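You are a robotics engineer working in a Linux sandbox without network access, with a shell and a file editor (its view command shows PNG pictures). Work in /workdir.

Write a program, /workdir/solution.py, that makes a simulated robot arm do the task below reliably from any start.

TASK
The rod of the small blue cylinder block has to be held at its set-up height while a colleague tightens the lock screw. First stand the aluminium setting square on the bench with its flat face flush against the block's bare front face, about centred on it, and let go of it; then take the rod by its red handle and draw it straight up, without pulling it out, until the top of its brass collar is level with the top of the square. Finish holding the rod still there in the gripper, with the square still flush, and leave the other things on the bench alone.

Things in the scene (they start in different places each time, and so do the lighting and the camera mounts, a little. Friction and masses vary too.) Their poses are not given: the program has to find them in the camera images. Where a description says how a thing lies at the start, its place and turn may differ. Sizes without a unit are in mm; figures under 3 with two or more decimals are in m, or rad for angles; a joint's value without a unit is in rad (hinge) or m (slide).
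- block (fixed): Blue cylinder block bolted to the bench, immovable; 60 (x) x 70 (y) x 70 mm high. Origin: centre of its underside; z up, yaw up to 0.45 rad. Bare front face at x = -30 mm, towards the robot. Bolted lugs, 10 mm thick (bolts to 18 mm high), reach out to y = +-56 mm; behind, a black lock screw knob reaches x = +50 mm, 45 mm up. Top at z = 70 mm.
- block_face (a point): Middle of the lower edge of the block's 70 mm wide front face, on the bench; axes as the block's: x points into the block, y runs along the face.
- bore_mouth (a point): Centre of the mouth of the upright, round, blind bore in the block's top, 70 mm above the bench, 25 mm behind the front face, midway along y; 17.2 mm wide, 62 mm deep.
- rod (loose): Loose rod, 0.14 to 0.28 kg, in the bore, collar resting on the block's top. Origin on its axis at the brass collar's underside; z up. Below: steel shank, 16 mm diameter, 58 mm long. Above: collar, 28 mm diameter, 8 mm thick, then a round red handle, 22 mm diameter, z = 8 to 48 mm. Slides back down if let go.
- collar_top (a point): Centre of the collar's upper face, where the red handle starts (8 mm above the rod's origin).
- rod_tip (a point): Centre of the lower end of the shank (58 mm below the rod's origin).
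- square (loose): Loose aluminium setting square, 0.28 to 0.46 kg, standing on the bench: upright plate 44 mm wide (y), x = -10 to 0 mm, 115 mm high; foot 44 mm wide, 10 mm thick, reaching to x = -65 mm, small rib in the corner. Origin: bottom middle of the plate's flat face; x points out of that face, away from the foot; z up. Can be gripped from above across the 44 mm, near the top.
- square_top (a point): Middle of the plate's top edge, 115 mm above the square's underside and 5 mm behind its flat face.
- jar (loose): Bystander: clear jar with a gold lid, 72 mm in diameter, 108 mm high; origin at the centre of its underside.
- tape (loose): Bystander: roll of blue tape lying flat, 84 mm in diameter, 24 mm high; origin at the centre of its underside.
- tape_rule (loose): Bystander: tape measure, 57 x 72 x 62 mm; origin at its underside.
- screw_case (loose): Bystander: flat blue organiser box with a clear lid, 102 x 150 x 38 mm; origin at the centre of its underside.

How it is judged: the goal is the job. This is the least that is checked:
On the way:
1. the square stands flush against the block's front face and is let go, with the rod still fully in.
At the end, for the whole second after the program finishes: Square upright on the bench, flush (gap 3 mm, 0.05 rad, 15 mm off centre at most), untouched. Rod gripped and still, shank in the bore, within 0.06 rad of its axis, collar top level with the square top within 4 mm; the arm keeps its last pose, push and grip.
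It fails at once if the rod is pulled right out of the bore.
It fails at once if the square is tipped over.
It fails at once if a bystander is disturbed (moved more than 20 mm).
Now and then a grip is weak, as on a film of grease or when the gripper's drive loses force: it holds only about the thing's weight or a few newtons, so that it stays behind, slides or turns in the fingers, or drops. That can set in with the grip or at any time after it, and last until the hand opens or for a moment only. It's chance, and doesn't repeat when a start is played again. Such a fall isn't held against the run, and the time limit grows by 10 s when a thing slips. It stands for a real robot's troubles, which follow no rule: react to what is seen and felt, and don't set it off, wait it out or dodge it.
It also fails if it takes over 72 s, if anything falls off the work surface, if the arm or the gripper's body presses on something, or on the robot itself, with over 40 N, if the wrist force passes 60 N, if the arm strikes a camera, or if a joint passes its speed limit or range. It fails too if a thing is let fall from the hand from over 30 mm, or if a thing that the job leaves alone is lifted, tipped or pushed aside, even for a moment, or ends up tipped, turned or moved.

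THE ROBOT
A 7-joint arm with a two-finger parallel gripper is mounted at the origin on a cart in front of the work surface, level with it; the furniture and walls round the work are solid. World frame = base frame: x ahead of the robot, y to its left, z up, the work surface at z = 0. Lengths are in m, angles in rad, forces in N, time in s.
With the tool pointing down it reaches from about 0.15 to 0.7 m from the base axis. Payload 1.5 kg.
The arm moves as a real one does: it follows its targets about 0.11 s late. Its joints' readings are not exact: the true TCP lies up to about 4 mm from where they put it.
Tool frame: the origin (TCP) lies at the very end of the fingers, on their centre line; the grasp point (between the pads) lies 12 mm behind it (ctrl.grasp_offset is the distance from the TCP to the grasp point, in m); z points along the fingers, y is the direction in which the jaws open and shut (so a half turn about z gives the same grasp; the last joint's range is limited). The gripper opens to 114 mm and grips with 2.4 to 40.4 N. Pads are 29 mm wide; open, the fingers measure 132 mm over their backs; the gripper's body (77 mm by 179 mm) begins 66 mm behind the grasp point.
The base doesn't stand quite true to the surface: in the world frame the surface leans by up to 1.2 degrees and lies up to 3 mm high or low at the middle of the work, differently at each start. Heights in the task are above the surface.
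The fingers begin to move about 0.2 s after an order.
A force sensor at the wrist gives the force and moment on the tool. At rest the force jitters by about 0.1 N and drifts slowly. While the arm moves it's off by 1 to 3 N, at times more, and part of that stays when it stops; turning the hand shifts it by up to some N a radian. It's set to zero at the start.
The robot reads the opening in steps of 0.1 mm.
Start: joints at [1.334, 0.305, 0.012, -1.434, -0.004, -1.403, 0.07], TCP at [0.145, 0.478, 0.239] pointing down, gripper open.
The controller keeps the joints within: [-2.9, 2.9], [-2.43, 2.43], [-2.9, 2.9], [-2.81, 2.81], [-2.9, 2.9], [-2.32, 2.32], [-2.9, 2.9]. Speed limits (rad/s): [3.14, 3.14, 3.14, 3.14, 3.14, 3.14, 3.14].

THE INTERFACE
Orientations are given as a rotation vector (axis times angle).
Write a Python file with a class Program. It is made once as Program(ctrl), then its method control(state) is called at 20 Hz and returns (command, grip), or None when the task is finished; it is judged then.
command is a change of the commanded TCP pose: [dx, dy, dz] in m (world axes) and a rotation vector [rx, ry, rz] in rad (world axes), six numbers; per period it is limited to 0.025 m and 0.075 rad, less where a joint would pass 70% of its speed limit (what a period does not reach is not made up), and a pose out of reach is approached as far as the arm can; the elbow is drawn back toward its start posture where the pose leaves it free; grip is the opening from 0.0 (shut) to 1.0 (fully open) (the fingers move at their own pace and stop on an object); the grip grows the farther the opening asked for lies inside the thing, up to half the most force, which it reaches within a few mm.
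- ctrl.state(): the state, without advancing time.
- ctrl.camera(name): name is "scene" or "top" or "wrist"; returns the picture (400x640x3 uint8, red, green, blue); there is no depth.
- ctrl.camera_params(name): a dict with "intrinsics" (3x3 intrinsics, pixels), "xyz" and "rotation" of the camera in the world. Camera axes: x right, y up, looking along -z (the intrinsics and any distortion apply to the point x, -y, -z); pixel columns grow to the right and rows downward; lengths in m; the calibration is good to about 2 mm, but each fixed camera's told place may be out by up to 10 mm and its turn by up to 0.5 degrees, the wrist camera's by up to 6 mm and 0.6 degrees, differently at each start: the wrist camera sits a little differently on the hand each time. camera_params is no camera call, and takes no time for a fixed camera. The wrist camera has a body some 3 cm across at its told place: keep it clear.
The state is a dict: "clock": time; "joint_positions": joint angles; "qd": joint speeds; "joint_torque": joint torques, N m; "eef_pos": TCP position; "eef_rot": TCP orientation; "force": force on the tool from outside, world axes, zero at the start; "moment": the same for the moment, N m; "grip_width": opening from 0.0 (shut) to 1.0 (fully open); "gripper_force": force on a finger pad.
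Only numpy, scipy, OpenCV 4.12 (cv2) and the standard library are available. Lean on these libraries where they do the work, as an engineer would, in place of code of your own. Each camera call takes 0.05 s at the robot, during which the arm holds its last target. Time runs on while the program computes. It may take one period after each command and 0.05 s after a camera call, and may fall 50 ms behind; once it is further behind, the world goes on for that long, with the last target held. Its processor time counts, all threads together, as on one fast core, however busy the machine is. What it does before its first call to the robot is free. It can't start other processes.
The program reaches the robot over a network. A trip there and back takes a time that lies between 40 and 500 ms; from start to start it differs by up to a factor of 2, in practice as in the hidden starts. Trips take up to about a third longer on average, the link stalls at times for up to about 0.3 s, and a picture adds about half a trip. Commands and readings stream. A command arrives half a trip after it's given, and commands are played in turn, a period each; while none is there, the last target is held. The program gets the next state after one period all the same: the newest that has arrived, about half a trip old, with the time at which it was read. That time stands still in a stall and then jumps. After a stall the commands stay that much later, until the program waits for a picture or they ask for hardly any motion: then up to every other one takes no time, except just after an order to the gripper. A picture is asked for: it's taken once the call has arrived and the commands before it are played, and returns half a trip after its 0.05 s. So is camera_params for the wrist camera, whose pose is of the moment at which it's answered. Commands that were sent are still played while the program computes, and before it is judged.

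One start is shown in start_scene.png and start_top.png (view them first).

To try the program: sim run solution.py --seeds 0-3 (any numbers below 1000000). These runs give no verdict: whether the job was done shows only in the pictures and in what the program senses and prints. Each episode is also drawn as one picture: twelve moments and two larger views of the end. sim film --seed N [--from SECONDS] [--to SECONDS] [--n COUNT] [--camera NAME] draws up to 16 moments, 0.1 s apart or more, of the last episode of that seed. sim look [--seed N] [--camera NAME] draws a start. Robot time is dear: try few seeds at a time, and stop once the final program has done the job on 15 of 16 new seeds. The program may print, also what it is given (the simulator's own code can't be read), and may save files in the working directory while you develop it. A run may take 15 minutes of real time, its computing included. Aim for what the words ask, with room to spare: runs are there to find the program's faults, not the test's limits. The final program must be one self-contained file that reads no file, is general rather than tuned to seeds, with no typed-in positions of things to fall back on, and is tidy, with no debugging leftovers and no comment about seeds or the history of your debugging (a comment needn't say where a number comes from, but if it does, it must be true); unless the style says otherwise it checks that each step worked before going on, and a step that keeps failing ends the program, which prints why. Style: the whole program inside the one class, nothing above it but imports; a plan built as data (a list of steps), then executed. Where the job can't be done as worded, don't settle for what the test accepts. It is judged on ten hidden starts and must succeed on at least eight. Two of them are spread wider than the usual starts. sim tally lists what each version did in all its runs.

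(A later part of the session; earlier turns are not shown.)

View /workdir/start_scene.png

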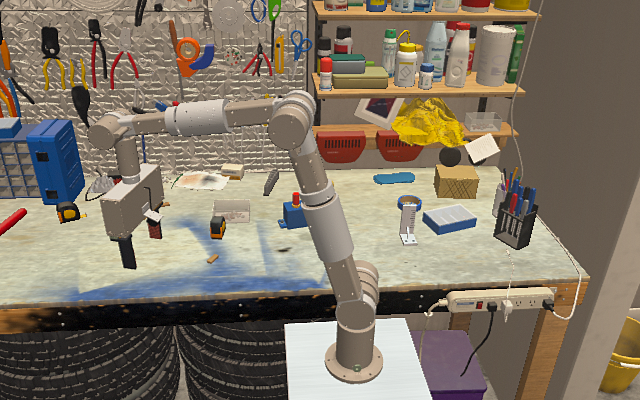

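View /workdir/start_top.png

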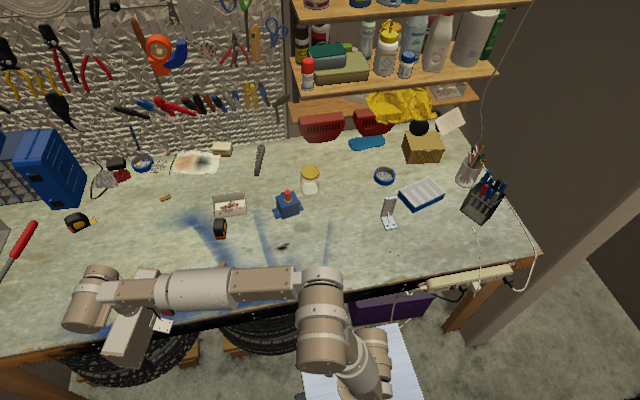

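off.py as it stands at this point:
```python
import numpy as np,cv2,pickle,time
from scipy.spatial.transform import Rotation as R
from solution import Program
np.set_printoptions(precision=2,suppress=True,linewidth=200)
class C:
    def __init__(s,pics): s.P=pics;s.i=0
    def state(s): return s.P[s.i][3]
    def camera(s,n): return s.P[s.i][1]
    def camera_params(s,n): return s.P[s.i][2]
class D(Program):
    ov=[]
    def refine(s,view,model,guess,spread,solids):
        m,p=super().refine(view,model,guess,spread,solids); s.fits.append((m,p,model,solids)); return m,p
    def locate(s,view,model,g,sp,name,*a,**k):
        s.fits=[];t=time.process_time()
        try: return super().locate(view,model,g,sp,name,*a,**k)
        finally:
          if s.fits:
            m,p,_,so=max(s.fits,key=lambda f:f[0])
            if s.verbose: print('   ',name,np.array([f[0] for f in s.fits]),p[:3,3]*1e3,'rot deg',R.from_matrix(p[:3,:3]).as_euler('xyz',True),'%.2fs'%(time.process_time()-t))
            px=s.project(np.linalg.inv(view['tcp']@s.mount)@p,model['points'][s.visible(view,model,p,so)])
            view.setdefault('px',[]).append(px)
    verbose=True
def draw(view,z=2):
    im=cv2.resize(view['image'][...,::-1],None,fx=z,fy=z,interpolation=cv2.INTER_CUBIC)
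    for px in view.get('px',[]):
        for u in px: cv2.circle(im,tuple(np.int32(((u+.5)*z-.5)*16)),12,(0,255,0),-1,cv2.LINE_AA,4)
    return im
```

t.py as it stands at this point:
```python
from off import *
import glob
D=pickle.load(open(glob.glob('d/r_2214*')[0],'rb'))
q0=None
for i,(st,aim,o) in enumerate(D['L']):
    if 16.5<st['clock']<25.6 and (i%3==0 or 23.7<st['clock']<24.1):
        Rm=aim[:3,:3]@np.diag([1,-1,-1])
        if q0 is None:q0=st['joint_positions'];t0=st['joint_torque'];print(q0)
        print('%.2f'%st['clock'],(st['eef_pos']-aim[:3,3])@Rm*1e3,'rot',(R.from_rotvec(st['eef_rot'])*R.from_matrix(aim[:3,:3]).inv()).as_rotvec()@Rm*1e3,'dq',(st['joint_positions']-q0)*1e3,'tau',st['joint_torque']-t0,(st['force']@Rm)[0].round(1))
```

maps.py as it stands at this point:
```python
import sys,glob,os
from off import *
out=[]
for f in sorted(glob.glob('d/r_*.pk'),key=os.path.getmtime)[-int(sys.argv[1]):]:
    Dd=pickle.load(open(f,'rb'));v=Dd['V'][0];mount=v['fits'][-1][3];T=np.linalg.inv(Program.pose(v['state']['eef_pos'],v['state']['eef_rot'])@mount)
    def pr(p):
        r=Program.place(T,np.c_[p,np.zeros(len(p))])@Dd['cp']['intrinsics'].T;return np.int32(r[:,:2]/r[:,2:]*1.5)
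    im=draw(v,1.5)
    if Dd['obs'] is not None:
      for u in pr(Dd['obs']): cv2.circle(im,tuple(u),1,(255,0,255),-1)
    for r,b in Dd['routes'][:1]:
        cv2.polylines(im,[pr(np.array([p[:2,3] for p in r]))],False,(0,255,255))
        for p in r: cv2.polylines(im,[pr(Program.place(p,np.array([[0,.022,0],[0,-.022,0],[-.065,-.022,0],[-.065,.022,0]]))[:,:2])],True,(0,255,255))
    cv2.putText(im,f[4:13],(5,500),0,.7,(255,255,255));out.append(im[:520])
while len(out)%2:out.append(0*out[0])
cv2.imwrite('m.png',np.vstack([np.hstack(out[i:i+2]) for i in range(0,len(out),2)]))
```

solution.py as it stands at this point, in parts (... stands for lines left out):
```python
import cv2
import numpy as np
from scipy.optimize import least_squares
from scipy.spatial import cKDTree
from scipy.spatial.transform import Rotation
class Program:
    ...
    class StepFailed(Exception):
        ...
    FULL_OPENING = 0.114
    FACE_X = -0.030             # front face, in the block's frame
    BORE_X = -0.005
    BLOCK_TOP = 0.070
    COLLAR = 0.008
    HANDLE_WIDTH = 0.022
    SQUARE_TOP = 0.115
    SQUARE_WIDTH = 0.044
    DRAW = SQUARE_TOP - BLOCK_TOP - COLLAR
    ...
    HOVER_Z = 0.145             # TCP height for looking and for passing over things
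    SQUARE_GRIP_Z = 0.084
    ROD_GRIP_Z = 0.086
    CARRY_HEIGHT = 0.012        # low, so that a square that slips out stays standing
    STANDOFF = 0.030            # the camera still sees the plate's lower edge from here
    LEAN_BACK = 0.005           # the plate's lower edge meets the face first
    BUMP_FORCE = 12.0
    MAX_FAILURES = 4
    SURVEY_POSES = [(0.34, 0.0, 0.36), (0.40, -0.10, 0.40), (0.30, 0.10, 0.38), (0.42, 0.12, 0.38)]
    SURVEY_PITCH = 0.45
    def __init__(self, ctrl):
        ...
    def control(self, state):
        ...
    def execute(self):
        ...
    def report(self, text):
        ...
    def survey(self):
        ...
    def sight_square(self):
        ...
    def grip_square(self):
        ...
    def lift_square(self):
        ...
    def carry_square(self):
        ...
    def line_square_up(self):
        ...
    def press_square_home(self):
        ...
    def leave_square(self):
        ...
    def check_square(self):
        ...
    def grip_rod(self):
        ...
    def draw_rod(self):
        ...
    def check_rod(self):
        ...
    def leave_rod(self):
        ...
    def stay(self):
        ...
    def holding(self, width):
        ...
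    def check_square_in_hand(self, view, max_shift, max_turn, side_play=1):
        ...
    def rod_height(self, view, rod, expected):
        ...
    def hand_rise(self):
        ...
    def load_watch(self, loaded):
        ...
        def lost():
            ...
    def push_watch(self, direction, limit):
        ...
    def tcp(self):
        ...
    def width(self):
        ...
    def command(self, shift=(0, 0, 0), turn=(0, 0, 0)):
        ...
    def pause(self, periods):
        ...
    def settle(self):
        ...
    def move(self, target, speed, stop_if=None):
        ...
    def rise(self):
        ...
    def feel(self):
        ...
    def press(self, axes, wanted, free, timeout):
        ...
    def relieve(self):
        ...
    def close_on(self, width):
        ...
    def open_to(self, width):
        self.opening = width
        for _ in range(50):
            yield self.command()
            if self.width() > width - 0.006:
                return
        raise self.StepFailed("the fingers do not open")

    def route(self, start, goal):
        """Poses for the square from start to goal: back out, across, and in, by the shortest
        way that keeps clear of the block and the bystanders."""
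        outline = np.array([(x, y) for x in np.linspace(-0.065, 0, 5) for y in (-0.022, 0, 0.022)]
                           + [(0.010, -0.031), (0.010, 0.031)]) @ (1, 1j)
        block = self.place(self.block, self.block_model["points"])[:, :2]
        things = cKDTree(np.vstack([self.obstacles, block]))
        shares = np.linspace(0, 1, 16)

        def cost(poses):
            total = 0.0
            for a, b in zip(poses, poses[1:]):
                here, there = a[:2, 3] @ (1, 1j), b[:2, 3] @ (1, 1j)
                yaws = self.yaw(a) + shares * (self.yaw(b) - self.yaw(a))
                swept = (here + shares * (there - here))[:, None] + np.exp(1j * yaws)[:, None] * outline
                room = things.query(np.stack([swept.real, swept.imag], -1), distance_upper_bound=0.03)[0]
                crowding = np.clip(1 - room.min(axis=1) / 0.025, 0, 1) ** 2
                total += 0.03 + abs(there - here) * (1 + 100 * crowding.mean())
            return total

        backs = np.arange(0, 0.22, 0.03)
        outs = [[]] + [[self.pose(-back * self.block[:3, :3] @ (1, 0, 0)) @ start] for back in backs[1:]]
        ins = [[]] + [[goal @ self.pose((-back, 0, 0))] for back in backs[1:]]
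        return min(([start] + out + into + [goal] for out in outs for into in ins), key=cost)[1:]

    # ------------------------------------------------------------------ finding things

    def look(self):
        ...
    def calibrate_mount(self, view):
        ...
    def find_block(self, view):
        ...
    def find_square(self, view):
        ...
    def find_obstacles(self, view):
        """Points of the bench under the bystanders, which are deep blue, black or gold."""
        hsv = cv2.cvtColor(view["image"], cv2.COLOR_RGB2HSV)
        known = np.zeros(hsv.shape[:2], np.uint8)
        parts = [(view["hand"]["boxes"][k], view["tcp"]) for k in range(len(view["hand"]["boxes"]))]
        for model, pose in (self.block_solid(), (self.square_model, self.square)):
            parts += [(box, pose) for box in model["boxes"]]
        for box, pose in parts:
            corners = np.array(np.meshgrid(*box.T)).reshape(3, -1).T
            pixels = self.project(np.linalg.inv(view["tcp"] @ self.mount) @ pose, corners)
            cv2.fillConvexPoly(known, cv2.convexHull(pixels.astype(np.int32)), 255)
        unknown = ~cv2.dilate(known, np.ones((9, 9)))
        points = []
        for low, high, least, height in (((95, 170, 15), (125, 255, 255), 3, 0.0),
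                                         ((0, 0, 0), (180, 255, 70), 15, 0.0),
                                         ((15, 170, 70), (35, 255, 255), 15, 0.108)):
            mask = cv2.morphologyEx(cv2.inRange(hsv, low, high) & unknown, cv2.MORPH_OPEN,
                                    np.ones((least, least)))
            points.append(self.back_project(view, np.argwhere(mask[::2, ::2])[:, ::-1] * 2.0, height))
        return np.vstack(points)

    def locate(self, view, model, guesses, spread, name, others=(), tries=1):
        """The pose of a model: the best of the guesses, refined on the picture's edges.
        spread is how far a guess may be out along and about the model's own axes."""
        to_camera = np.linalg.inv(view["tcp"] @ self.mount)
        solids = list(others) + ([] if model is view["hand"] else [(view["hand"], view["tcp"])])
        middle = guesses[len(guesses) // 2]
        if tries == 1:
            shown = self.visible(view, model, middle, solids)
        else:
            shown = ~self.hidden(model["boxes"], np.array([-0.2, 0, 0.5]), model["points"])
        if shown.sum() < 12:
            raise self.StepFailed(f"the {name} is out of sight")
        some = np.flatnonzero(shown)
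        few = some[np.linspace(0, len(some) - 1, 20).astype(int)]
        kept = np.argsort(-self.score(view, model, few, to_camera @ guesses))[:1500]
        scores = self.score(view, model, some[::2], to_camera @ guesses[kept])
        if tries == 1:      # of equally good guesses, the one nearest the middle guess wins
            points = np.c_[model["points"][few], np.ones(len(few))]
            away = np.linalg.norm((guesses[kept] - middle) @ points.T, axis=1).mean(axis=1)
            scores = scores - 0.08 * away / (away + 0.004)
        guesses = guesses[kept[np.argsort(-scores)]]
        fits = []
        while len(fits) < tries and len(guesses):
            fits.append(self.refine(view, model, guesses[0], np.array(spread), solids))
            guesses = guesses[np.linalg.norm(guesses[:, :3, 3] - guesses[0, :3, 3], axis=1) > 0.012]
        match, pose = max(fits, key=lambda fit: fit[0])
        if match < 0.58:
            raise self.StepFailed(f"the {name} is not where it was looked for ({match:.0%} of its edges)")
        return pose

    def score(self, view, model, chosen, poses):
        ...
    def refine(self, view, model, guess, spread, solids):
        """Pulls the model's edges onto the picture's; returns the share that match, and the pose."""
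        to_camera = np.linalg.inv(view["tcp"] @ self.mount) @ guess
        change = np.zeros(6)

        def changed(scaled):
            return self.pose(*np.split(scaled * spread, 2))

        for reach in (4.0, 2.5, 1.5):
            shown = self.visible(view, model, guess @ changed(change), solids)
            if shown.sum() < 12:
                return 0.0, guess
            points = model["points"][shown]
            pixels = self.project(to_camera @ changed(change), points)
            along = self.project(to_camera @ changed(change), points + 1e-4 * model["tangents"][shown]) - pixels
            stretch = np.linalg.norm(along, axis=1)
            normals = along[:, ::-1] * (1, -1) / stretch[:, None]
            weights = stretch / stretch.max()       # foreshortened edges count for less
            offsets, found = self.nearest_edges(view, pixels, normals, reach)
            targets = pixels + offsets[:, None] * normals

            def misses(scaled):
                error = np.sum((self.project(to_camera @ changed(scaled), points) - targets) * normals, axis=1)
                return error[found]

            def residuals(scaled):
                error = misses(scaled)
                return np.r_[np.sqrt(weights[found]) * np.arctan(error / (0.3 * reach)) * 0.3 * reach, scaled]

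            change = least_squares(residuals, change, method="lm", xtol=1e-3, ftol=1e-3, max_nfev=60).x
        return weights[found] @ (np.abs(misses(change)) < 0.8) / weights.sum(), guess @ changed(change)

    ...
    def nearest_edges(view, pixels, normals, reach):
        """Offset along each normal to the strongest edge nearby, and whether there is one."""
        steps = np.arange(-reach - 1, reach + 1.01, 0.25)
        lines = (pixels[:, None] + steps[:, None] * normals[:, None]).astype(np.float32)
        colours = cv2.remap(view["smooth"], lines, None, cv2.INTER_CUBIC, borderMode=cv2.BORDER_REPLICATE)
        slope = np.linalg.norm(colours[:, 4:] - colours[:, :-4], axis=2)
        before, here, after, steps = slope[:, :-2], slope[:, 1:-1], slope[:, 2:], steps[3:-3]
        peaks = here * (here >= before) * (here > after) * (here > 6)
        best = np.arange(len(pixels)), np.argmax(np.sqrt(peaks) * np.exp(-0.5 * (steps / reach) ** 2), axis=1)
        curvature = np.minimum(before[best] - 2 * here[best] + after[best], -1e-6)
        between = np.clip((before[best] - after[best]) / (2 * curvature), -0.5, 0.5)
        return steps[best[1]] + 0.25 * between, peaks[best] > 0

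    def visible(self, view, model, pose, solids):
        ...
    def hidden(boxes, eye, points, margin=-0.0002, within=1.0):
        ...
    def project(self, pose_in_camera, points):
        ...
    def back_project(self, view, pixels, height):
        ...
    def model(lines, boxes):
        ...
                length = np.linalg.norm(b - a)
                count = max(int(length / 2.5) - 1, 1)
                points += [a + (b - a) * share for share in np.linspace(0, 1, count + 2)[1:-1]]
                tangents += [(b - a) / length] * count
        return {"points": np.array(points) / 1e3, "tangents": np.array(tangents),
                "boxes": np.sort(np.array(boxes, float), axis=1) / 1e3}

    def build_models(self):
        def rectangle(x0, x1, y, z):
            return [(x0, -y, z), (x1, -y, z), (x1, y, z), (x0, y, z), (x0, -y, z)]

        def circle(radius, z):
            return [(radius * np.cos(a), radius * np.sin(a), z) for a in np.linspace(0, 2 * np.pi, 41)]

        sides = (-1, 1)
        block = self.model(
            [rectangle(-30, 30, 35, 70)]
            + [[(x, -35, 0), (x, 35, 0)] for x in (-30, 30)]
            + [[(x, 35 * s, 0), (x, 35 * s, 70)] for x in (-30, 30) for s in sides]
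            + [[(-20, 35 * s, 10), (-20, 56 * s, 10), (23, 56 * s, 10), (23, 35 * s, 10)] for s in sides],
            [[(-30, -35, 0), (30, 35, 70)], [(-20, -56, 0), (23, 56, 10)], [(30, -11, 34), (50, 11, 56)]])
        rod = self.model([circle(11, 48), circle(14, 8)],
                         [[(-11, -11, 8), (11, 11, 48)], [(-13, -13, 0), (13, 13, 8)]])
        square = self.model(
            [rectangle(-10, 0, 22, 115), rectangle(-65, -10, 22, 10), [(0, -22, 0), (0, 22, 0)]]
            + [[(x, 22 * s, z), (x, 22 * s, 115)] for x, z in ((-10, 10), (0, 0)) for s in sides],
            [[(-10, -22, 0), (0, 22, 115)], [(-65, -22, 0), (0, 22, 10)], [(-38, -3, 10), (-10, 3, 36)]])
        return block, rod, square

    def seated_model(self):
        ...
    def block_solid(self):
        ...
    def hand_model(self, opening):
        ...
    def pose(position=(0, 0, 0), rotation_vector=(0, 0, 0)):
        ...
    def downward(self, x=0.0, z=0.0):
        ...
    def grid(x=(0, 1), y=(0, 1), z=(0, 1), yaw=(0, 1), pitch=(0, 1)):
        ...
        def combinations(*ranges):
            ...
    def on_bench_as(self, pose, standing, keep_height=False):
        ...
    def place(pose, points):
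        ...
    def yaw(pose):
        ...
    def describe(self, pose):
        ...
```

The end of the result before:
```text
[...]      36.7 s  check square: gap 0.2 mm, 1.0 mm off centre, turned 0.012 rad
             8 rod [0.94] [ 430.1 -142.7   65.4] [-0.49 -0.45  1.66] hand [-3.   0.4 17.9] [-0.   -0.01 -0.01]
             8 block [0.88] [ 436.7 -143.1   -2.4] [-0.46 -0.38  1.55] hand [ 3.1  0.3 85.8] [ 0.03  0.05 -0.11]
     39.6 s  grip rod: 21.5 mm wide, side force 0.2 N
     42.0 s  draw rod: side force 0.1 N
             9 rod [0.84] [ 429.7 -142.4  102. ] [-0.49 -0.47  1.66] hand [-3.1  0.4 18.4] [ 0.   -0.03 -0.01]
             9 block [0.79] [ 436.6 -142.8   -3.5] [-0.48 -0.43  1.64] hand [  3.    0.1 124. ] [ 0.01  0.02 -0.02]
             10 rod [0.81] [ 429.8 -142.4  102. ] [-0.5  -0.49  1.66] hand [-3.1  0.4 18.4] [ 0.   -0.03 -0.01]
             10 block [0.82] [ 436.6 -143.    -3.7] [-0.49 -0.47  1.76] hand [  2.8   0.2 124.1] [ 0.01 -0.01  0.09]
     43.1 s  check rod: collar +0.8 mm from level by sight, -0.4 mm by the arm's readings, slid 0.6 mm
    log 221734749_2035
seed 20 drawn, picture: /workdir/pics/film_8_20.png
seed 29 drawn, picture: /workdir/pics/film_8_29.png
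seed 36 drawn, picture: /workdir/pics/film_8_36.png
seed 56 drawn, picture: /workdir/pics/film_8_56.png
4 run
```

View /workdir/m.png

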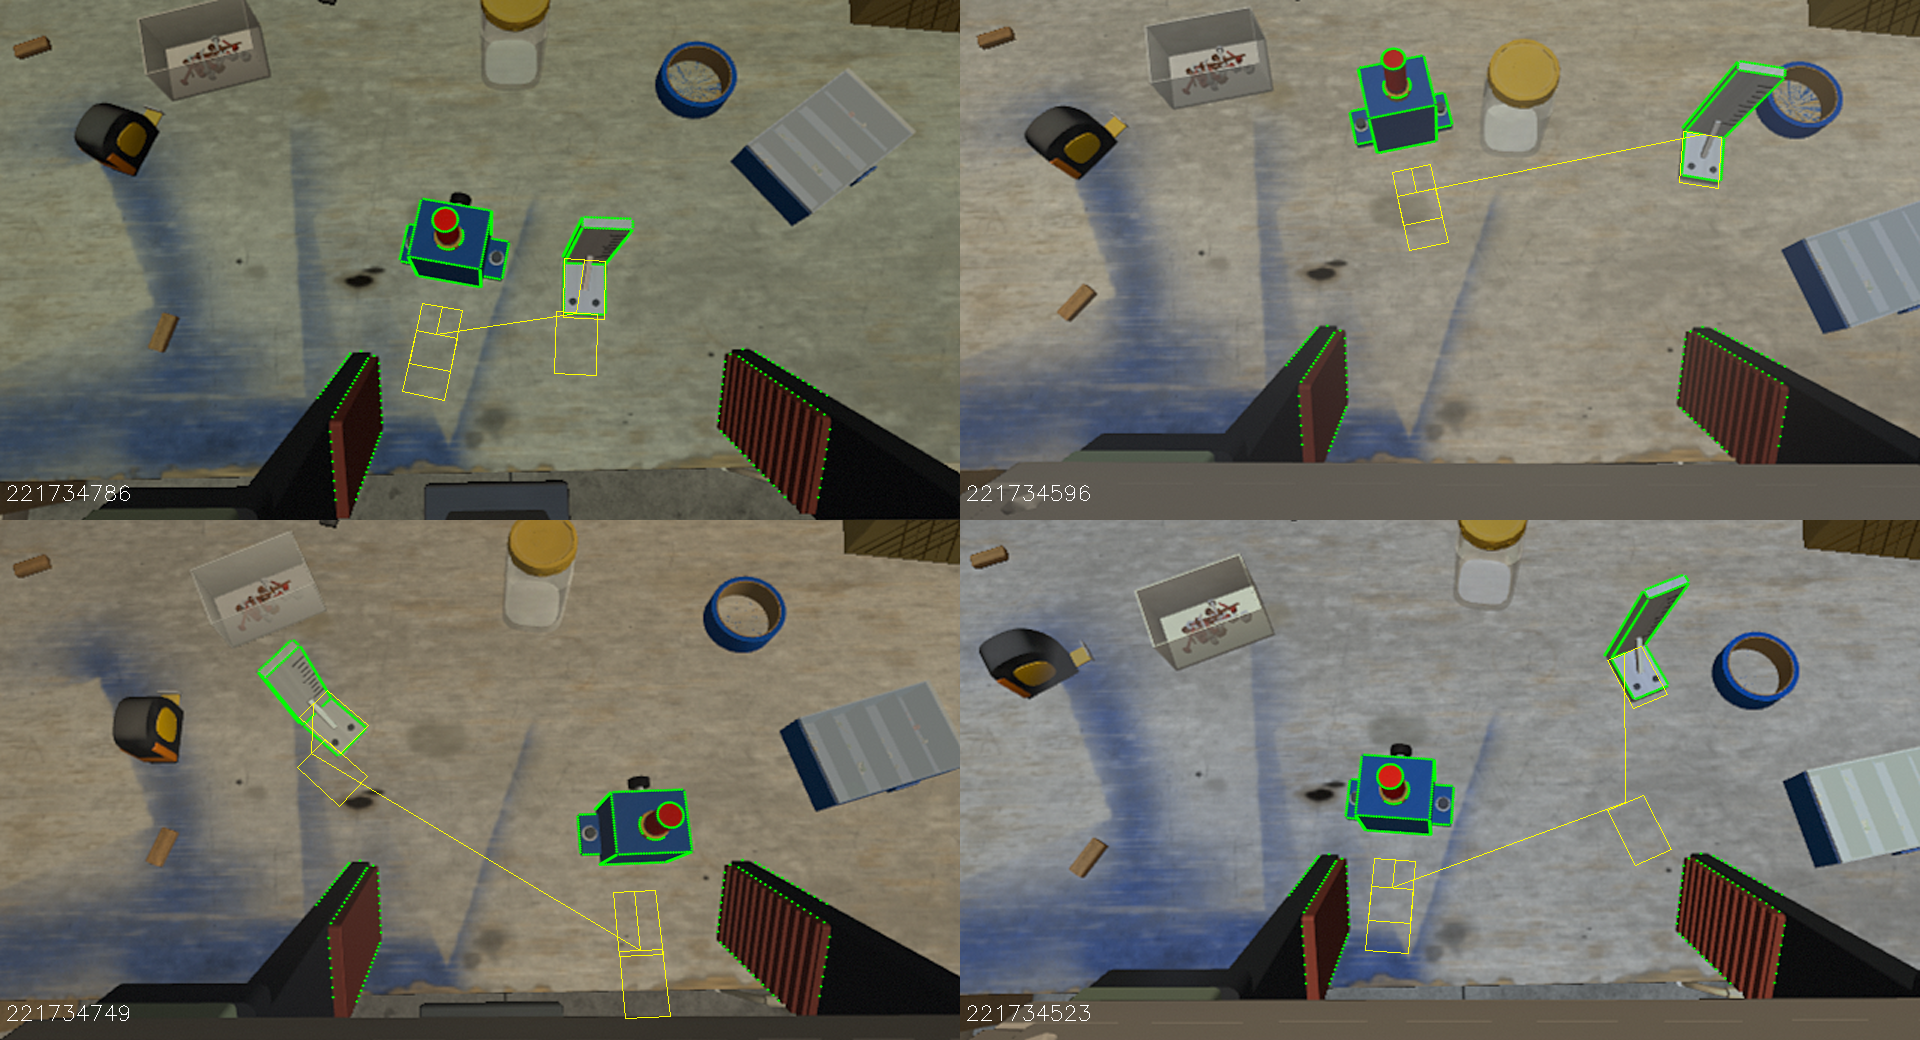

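```bash
cd /workdir; cat > t.py <<'E'
from off import *
import glob
def g(t,i,x,y,w=108,z=6):
    v=pickle.load(open(glob.glob('d/r_%s*'%t)[0],'rb'))['V'][i];return draw(v,z)[y*z:(y+w)*z,x*z:(x+w)*z]
cv2.imwrite('m.png',np.vstack([np.hstack([g('221734523',6,320,205),g('221734523',7,320,205),g('221734749',8,320,205)]),np.hstack([g('221734523',5,315,205),g('221734749',7,315,205),g('221734749',6,325,215)]),np.hstack([g('221734523',1,315,185),g('221734749',3,315,185),g('221734749',5,325,195)])]))
E
python3 t.py
```

View /workdir/m.png

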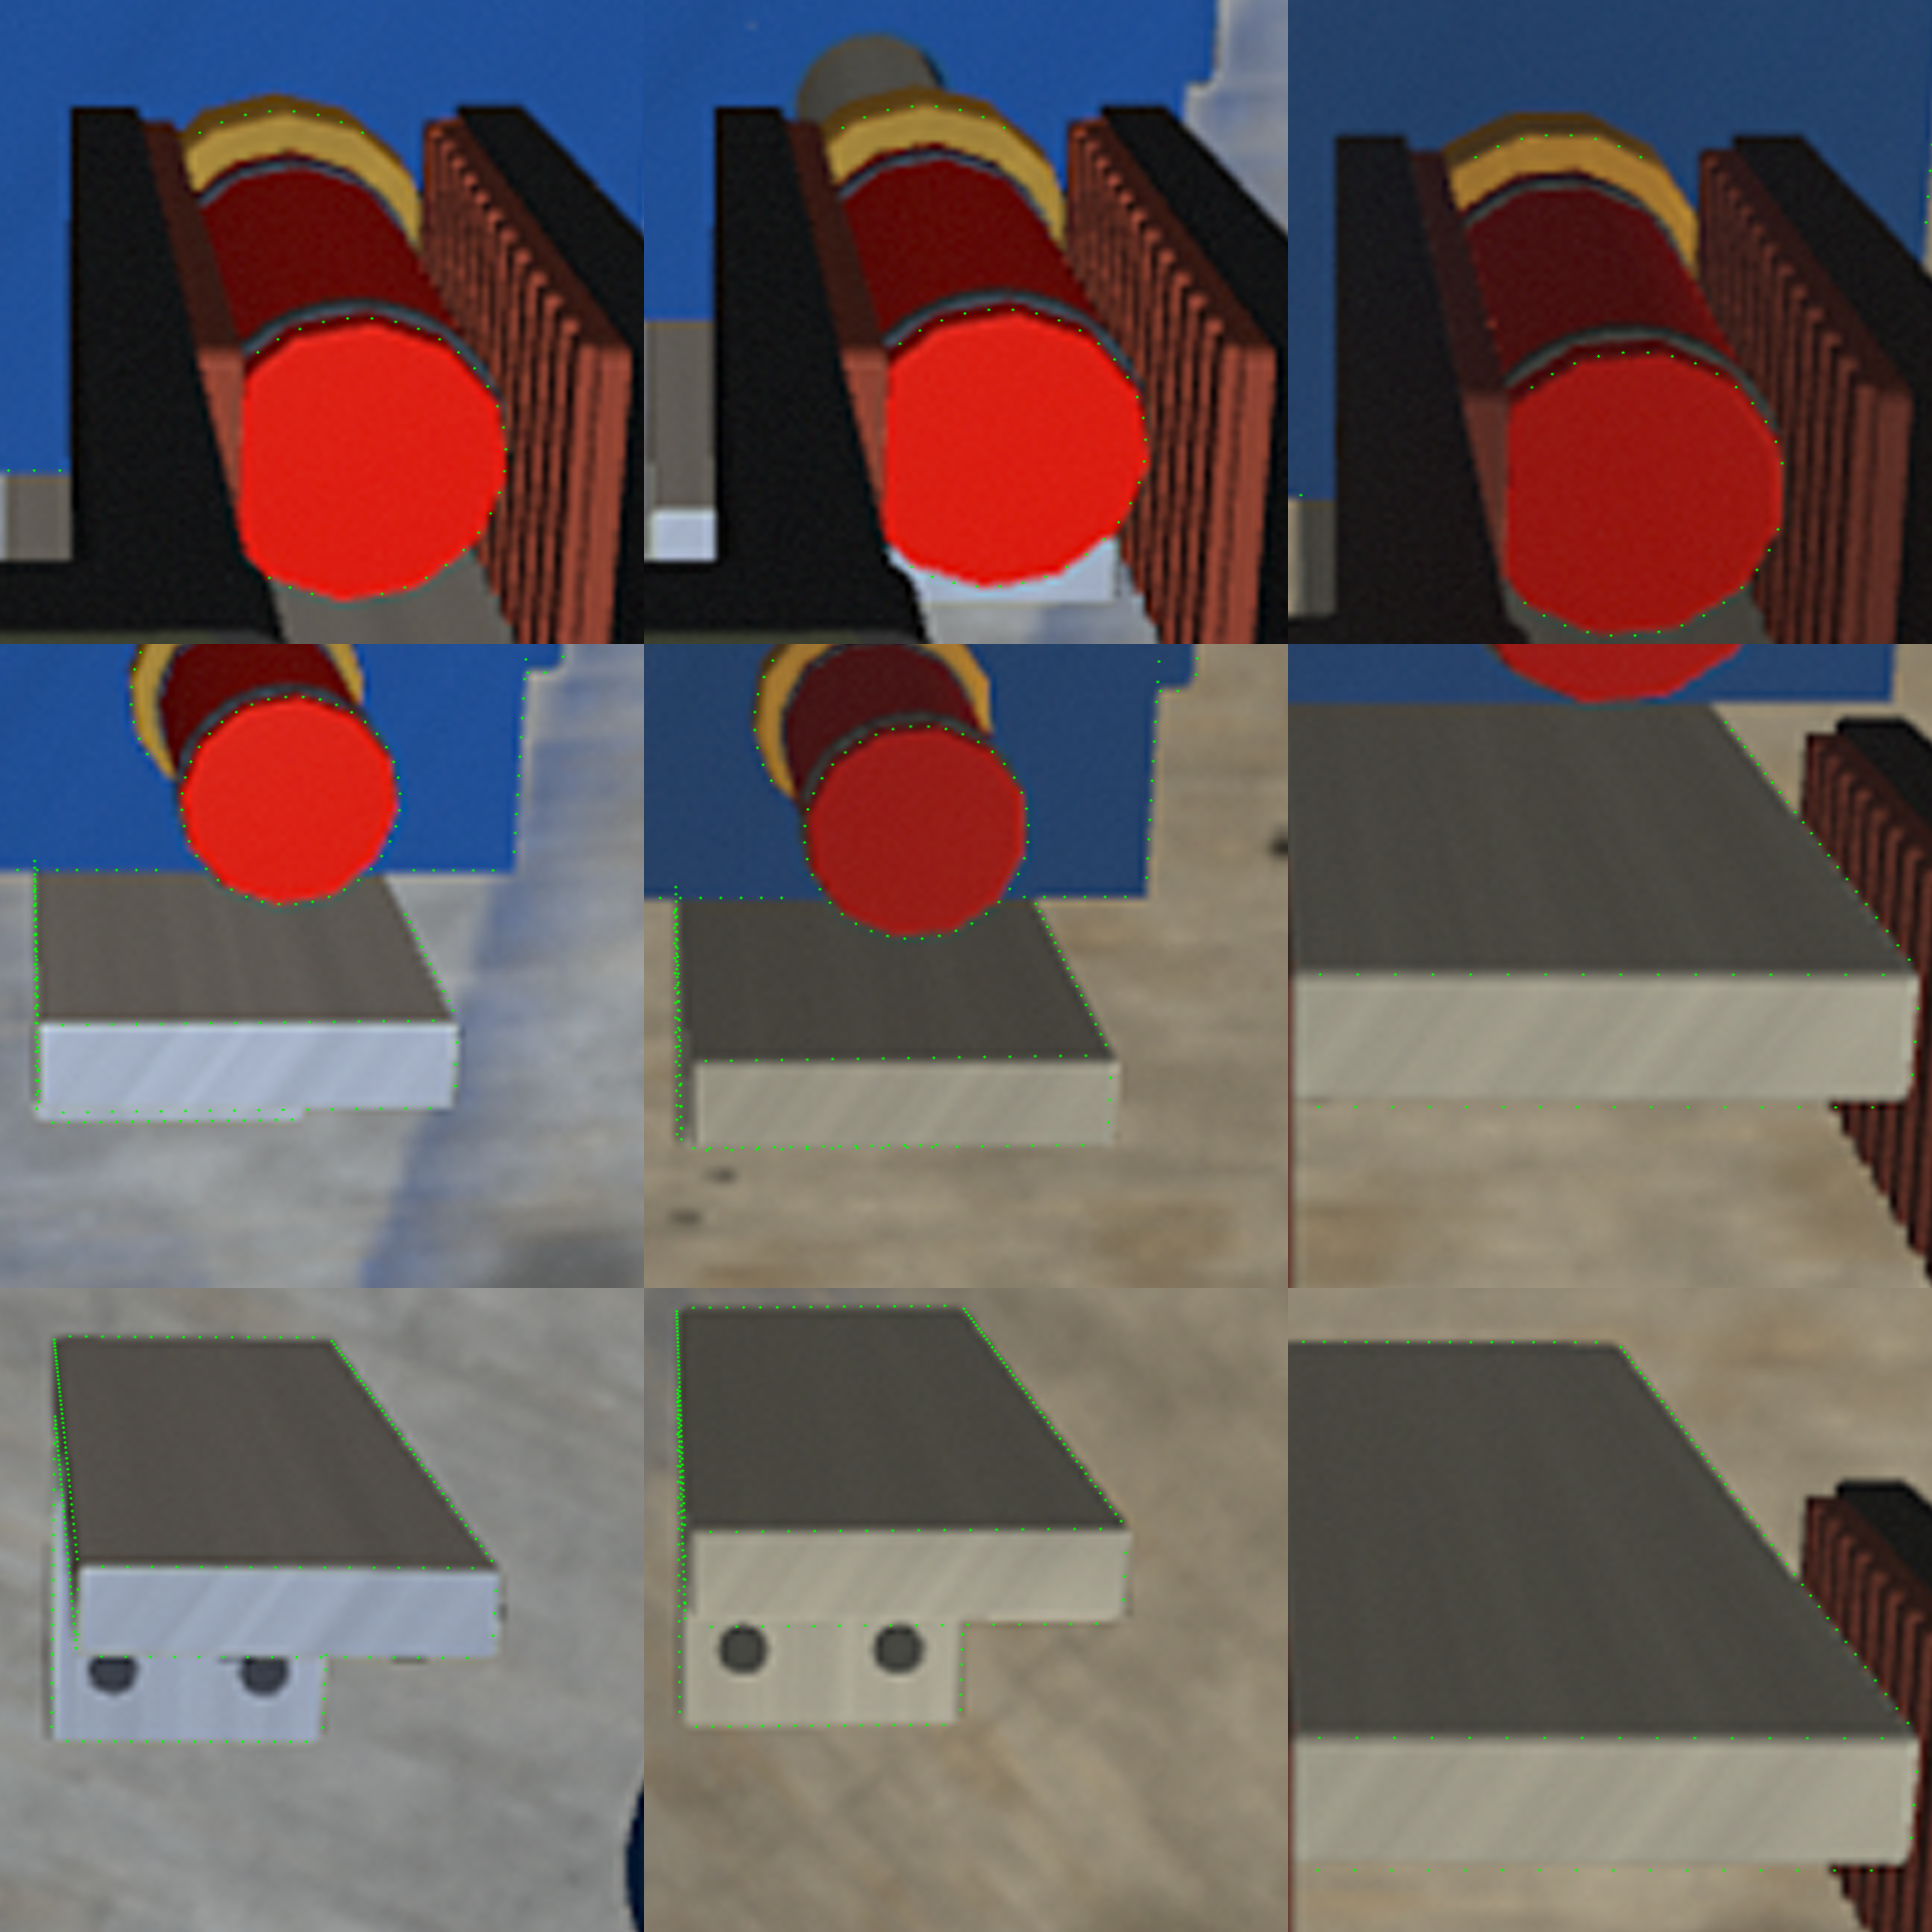

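```bash
cd /workdir; python3 - <<'E'
exec(open('ed.py').read())
rep("np.argmax(np.sqrt(peaks) * np.exp","np.argmax(peaks * np.exp")
rep("circle(11, 48), circle(14, 8)","circle(10.7, 48), circle(13.8, 8)")
rep("""            [rectangle(-10, 0, 22, 115), rectangle(-65, -10, 22, 10), [(0, -22, 0), (0, 22, 0)]]
            + [[(x, 22 * s, z), (x, 22 * s, 115)] for x, z in ((-10, 10), (0, 0)) for s in sides],
            [[(-10, -22, 0), (0, 22, 115)], [(-65, -22, 0), (0, 22, 10)],""","""            [rectangle(-9.7, 0, 21.8, 115), rectangle(-65, -9.7, 21.8, 10), [(0, -21.8, 0), (0, 21.8, 0)]]
            + [[(x, 21.8 * s, z), (x, 21.8 * s, 115)] for x, z in ((-9.7, 10), (0, 0)) for s in sides],
            [[(-9.7, -21.8, 0), (0, 21.8, 115)], [(-65, -21.8, 0), (0, 21.8, 10)],""")
rep("""    def build_models(self):
""","""    def build_models(self):
        \"\"\"The block, the rod and the square, with their rims where the pictures show them:
        a few tenths of a mm inside the nominal sizes.\"\"\"
""")
between("        parts = [(view[\"hand\"]","        unknown =","""        to_camera = np.linalg.inv(view["tcp"] @ self.mount)
        for model, pose in (self.block_solid(), (self.square_model, self.square), (view["hand"], view["tcp"])):
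            for box in model["boxes"]:
                corners = self.place(to_camera @ pose, np.array(np.meshgrid(*box.T)).reshape(3, -1).T)
                corners[:, 2] = np.maximum(corners[:, 2], 0.005)
                cv2.fillConvexPoly(known, cv2.convexHull(self.project(np.eye(4), corners).astype(np.int32)), 255)
""")
between("    def route(","        backs =",'''    def route(self, start, goal):
        """Poses for the square from start to goal: back out, across, and in, by the shortest
        way that keeps clear of the block and the bystanders."""
        outline = np.array([(x, y) for x in np.linspace(-0.065, 0, 5) for y in (-0.022, 0, 0.022)]) @ (1, 1j)
        block = cKDTree(self.place(self.block, self.block_model["points"])[:, :2])
        clearances = [(block, self.STANDOFF - 0.004), (cKDTree(self.obstacles), 0.040)]
        shares = np.linspace(0, 1, 20)

        def cost(poses):
            total = 0.0
            for a, b in zip(poses, poses[1:]):
                here, there = a[:2, 3] @ (1, 1j), b[:2, 3] @ (1, 1j)
                yaws = self.yaw(a) + shares * (self.yaw(b) - self.yaw(a))
                swept = (here + shares * (there - here))[:, None] + np.exp(1j * yaws)[:, None] * outline
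                crowding = 0.0
                for things, wanted in clearances:
                    room = things.query(np.stack([swept.real, swept.imag], -1), distance_upper_bound=wanted)[0]
                    crowding += np.mean(np.clip(1 - room.min(axis=1) / wanted, 0, 1) ** 2)
                total += 0.03 + abs(there - here) * (1 + 100 * crowding)
            # Straying towards the robot leads to the bench's edge.
            return total + 3 * max(min(start[0, 3], goal[0, 3]) - min(pose[0, 3] for pose in poses), 0)

''')
rep("backs = np.arange(0, 0.22, 0.03)","backs = np.arange(0.025, 0.31, 0.025)")
rep("for back in backs[1:]]\n        ins","for back in backs]\n        ins")
rep("for back in backs[1:]]\n","for back in backs[:4]]\n")
rep("self.pose(-back * self.block[:3, :3] @ (1, 0, 0)) @ start","self.pose(-back * self.block[:3, 0]) @ start")
save()
E
cat > replay.py <<'E'
from off import *
import glob,os,sys
def load(f):
    Dd=pickle.load(open(f,'rb'))
    c=C([(0,v['image'],Dd['cp'],v['state']) for v in Dd['V']]+[(0,0,Dd['cp'],Dd['st0'])]);c.i=-1;c.grasp_offset=.0115
    p=D(c);p.verbose=False;return Dd,c,p
FILES=sorted(glob.glob('d/r_*.pk'),key=os.path.getmtime)
E
cat > t.py <<'E'
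from replay import *
out=[]
for f in FILES[1:]:
    Dd,c,p=load(f);print(f)
    for i,v in enumerate(Dd['V']):
        c.i=i;view=p.look()
        for name,m,pose,mount in v['fits']:
            p.mount=mount
            if i==0 and name=='block':p.block=pose
            if i==0 and name=='square':p.square=pose
            if name=='rod' or name=='square':
                mod=p.rod_model if name=='rod' else p.square_model
                sp=(0.003,0.003,0.002,0.003,0.003,0.001) if name=='rod' else (.01,.01,.004,.01,.01,.1)
                n=p.locate(view,mod,pose@p.grid(x=(.002,.001)),sp,name,[p.block_solid()] if name!='rod' else [])
                print(' ',i,name,'%.2f>%.2f'%(m,p.fits[0][0]),(np.linalg.inv(view['tcp'])@n)[:3,3]*1e3,'chg',(np.linalg.inv(pose)@n)[:3,3]*1e3,'%.2f'%np.degrees(p.yaw(np.linalg.inv(pose)@n)))
        if i==0: p.obstacles=Dd['obs']=p.find_obstacles(view)
    if 'routes' in Dd:
        r=Dd['routes'][0][0];t=time.process_time();Dd['routes']=[([r[0]]+p.route(r[0],r[-1]),0)];print('route',time.process_time()-t)
    else: Dd['routes']=[]
    pickle.dump(Dd,open(f,'wb'))
E
python3 t.py; python3 maps.py 5
```

View /workdir/m.png

```text
d/r_221610963_1940.pk
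  0 square 0.99>0.98 [ 42.18 153.53 429.68] chg [ 0.13 -0.22 -0.96] -0.09
  1 square 0.86>0.88 [ -0.44   2.9  146.99] chg [0.16 0.25 0.36] 0.02
  2 square 0.90>0.94 [ 5.6  -0.21 81.62] chg [0.73 0.61 2.61] -0.06
  3 square 0.96>0.92 [ 5.33  0.32 82.95] chg [ 0.17 -0.27  0.89] -0.09
  4 square 0.99>0.99 [ 6.16  0.13 83.04] chg [0.85 0.44 2.1 ] 0.03
  5 square 0.89>0.84 [-25.38   0.41 145.74] chg [-0.08 -0.47 -0.02] -0.03
  6 rod 0.94>1.00 [-0.6   0.34 16.86] chg [ 0.47 -0.06  0.81] 0.00
  7 rod 0.90>1.00 [-0.76  0.42 17.39] chg [ 0.37 -0.07  0.74] -0.00
  8 rod 0.93>1.00 [-0.74  0.43 17.36] chg [ 0.38 -0.08  0.76] -0.00
d/r_221734786_2033.pk
  0 square 0.97>0.98 [-14.31  92.12 398.55] chg [-0.01 -0.56 -0.31] -0.54
  1 square 0.84>0.83 [ -0.41   2.01 145.86] chg [ 0.27 -0.07  0.68] -0.30
  2 square 0.88>0.96 [ 5.78 -0.11 80.98] chg [0.7  0.63 2.44] -0.13
  3 square 0.91>0.96 [ 5.86 -0.1  80.77] chg [0.74 0.63 2.65] -0.11
  4 square 0.98>0.96 [ 6.42 -0.14 81.08] chg [1.   0.69 2.63] -0.16
  5 square 0.88>0.91 [-25.53  -1.57 145.61] chg [ 0.24 -0.02  0.49] -0.28
  6 rod 0.91>1.00 [-2.56  0.24 16.47] chg [0.51 0.02 1.02] -0.00
  7 rod 0.82>1.00 [-2.74  0.35 17.01] chg [ 0.37 -0.06  0.84] -0.00
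  8 rod 0.85>1.00 [-2.72  0.35 16.97] chg [ 0.39 -0.06  0.81] -0.00
route 0.034430952999999986
d/r_221734596_2032.pk
  0 square 0.97>0.97 [117.09 279.68 461.22] chg [-0.24 -0.33 -0.06] -0.45
  1 square 0.84>0.84 [ -1.56   2.97 148.82] chg [ 0.04 -0.2  -0.01] -0.53
  2 square 0.95>0.84 [ 4.68  0.27 96.97] chg [-0.15 -0.36 -0.46] -0.24
  3 square 0.87>0.84 [  5.51   0.17 151.72] chg [-0.33 -0.47 -1.4 ] -0.57
  4 square 0.92>0.92 [ 4.42  0.84 83.3 ] chg [-0.21 -0.57 -0.59] -0.42
  5 square 0.93>0.93 [ 4.48  0.67 82.99] chg [-0.04 -0.38 -0.12] -0.42
  6 square 0.93>0.92 [ 4.06  1.01 83.83] chg [-0.37 -0.7  -0.75] -0.54
  7 square 0.86>0.83 [-24.4   -0.59 146.38] chg [0.28 0.14 0.3 ] 0.04
Traceback (most recent call last):
  File "/workdir/t.py", line 14, in <module>
    n=p.locate(view,mod,pose@p.grid(x=(.002,.001)),sp,name,[p.block_solid()] if name!='rod' else [])
  File "/workdir/off.py", line 16, in locate
    try: return super().locate(view,model,g,sp,name,*a,**k)
                ~~~~~~~~~~~~~~^^^^^^^^^^^^^^^^^^^^^^^^^^^^^
  File "/workdir/solution.py", line 579, in locate
    raise self.StepFailed(f"the {name} is not where it was looked for ({match:.0%} of its edges)")
solution.Program.StepFailed: the rod is not where it was looked for (57% of its edges)
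```

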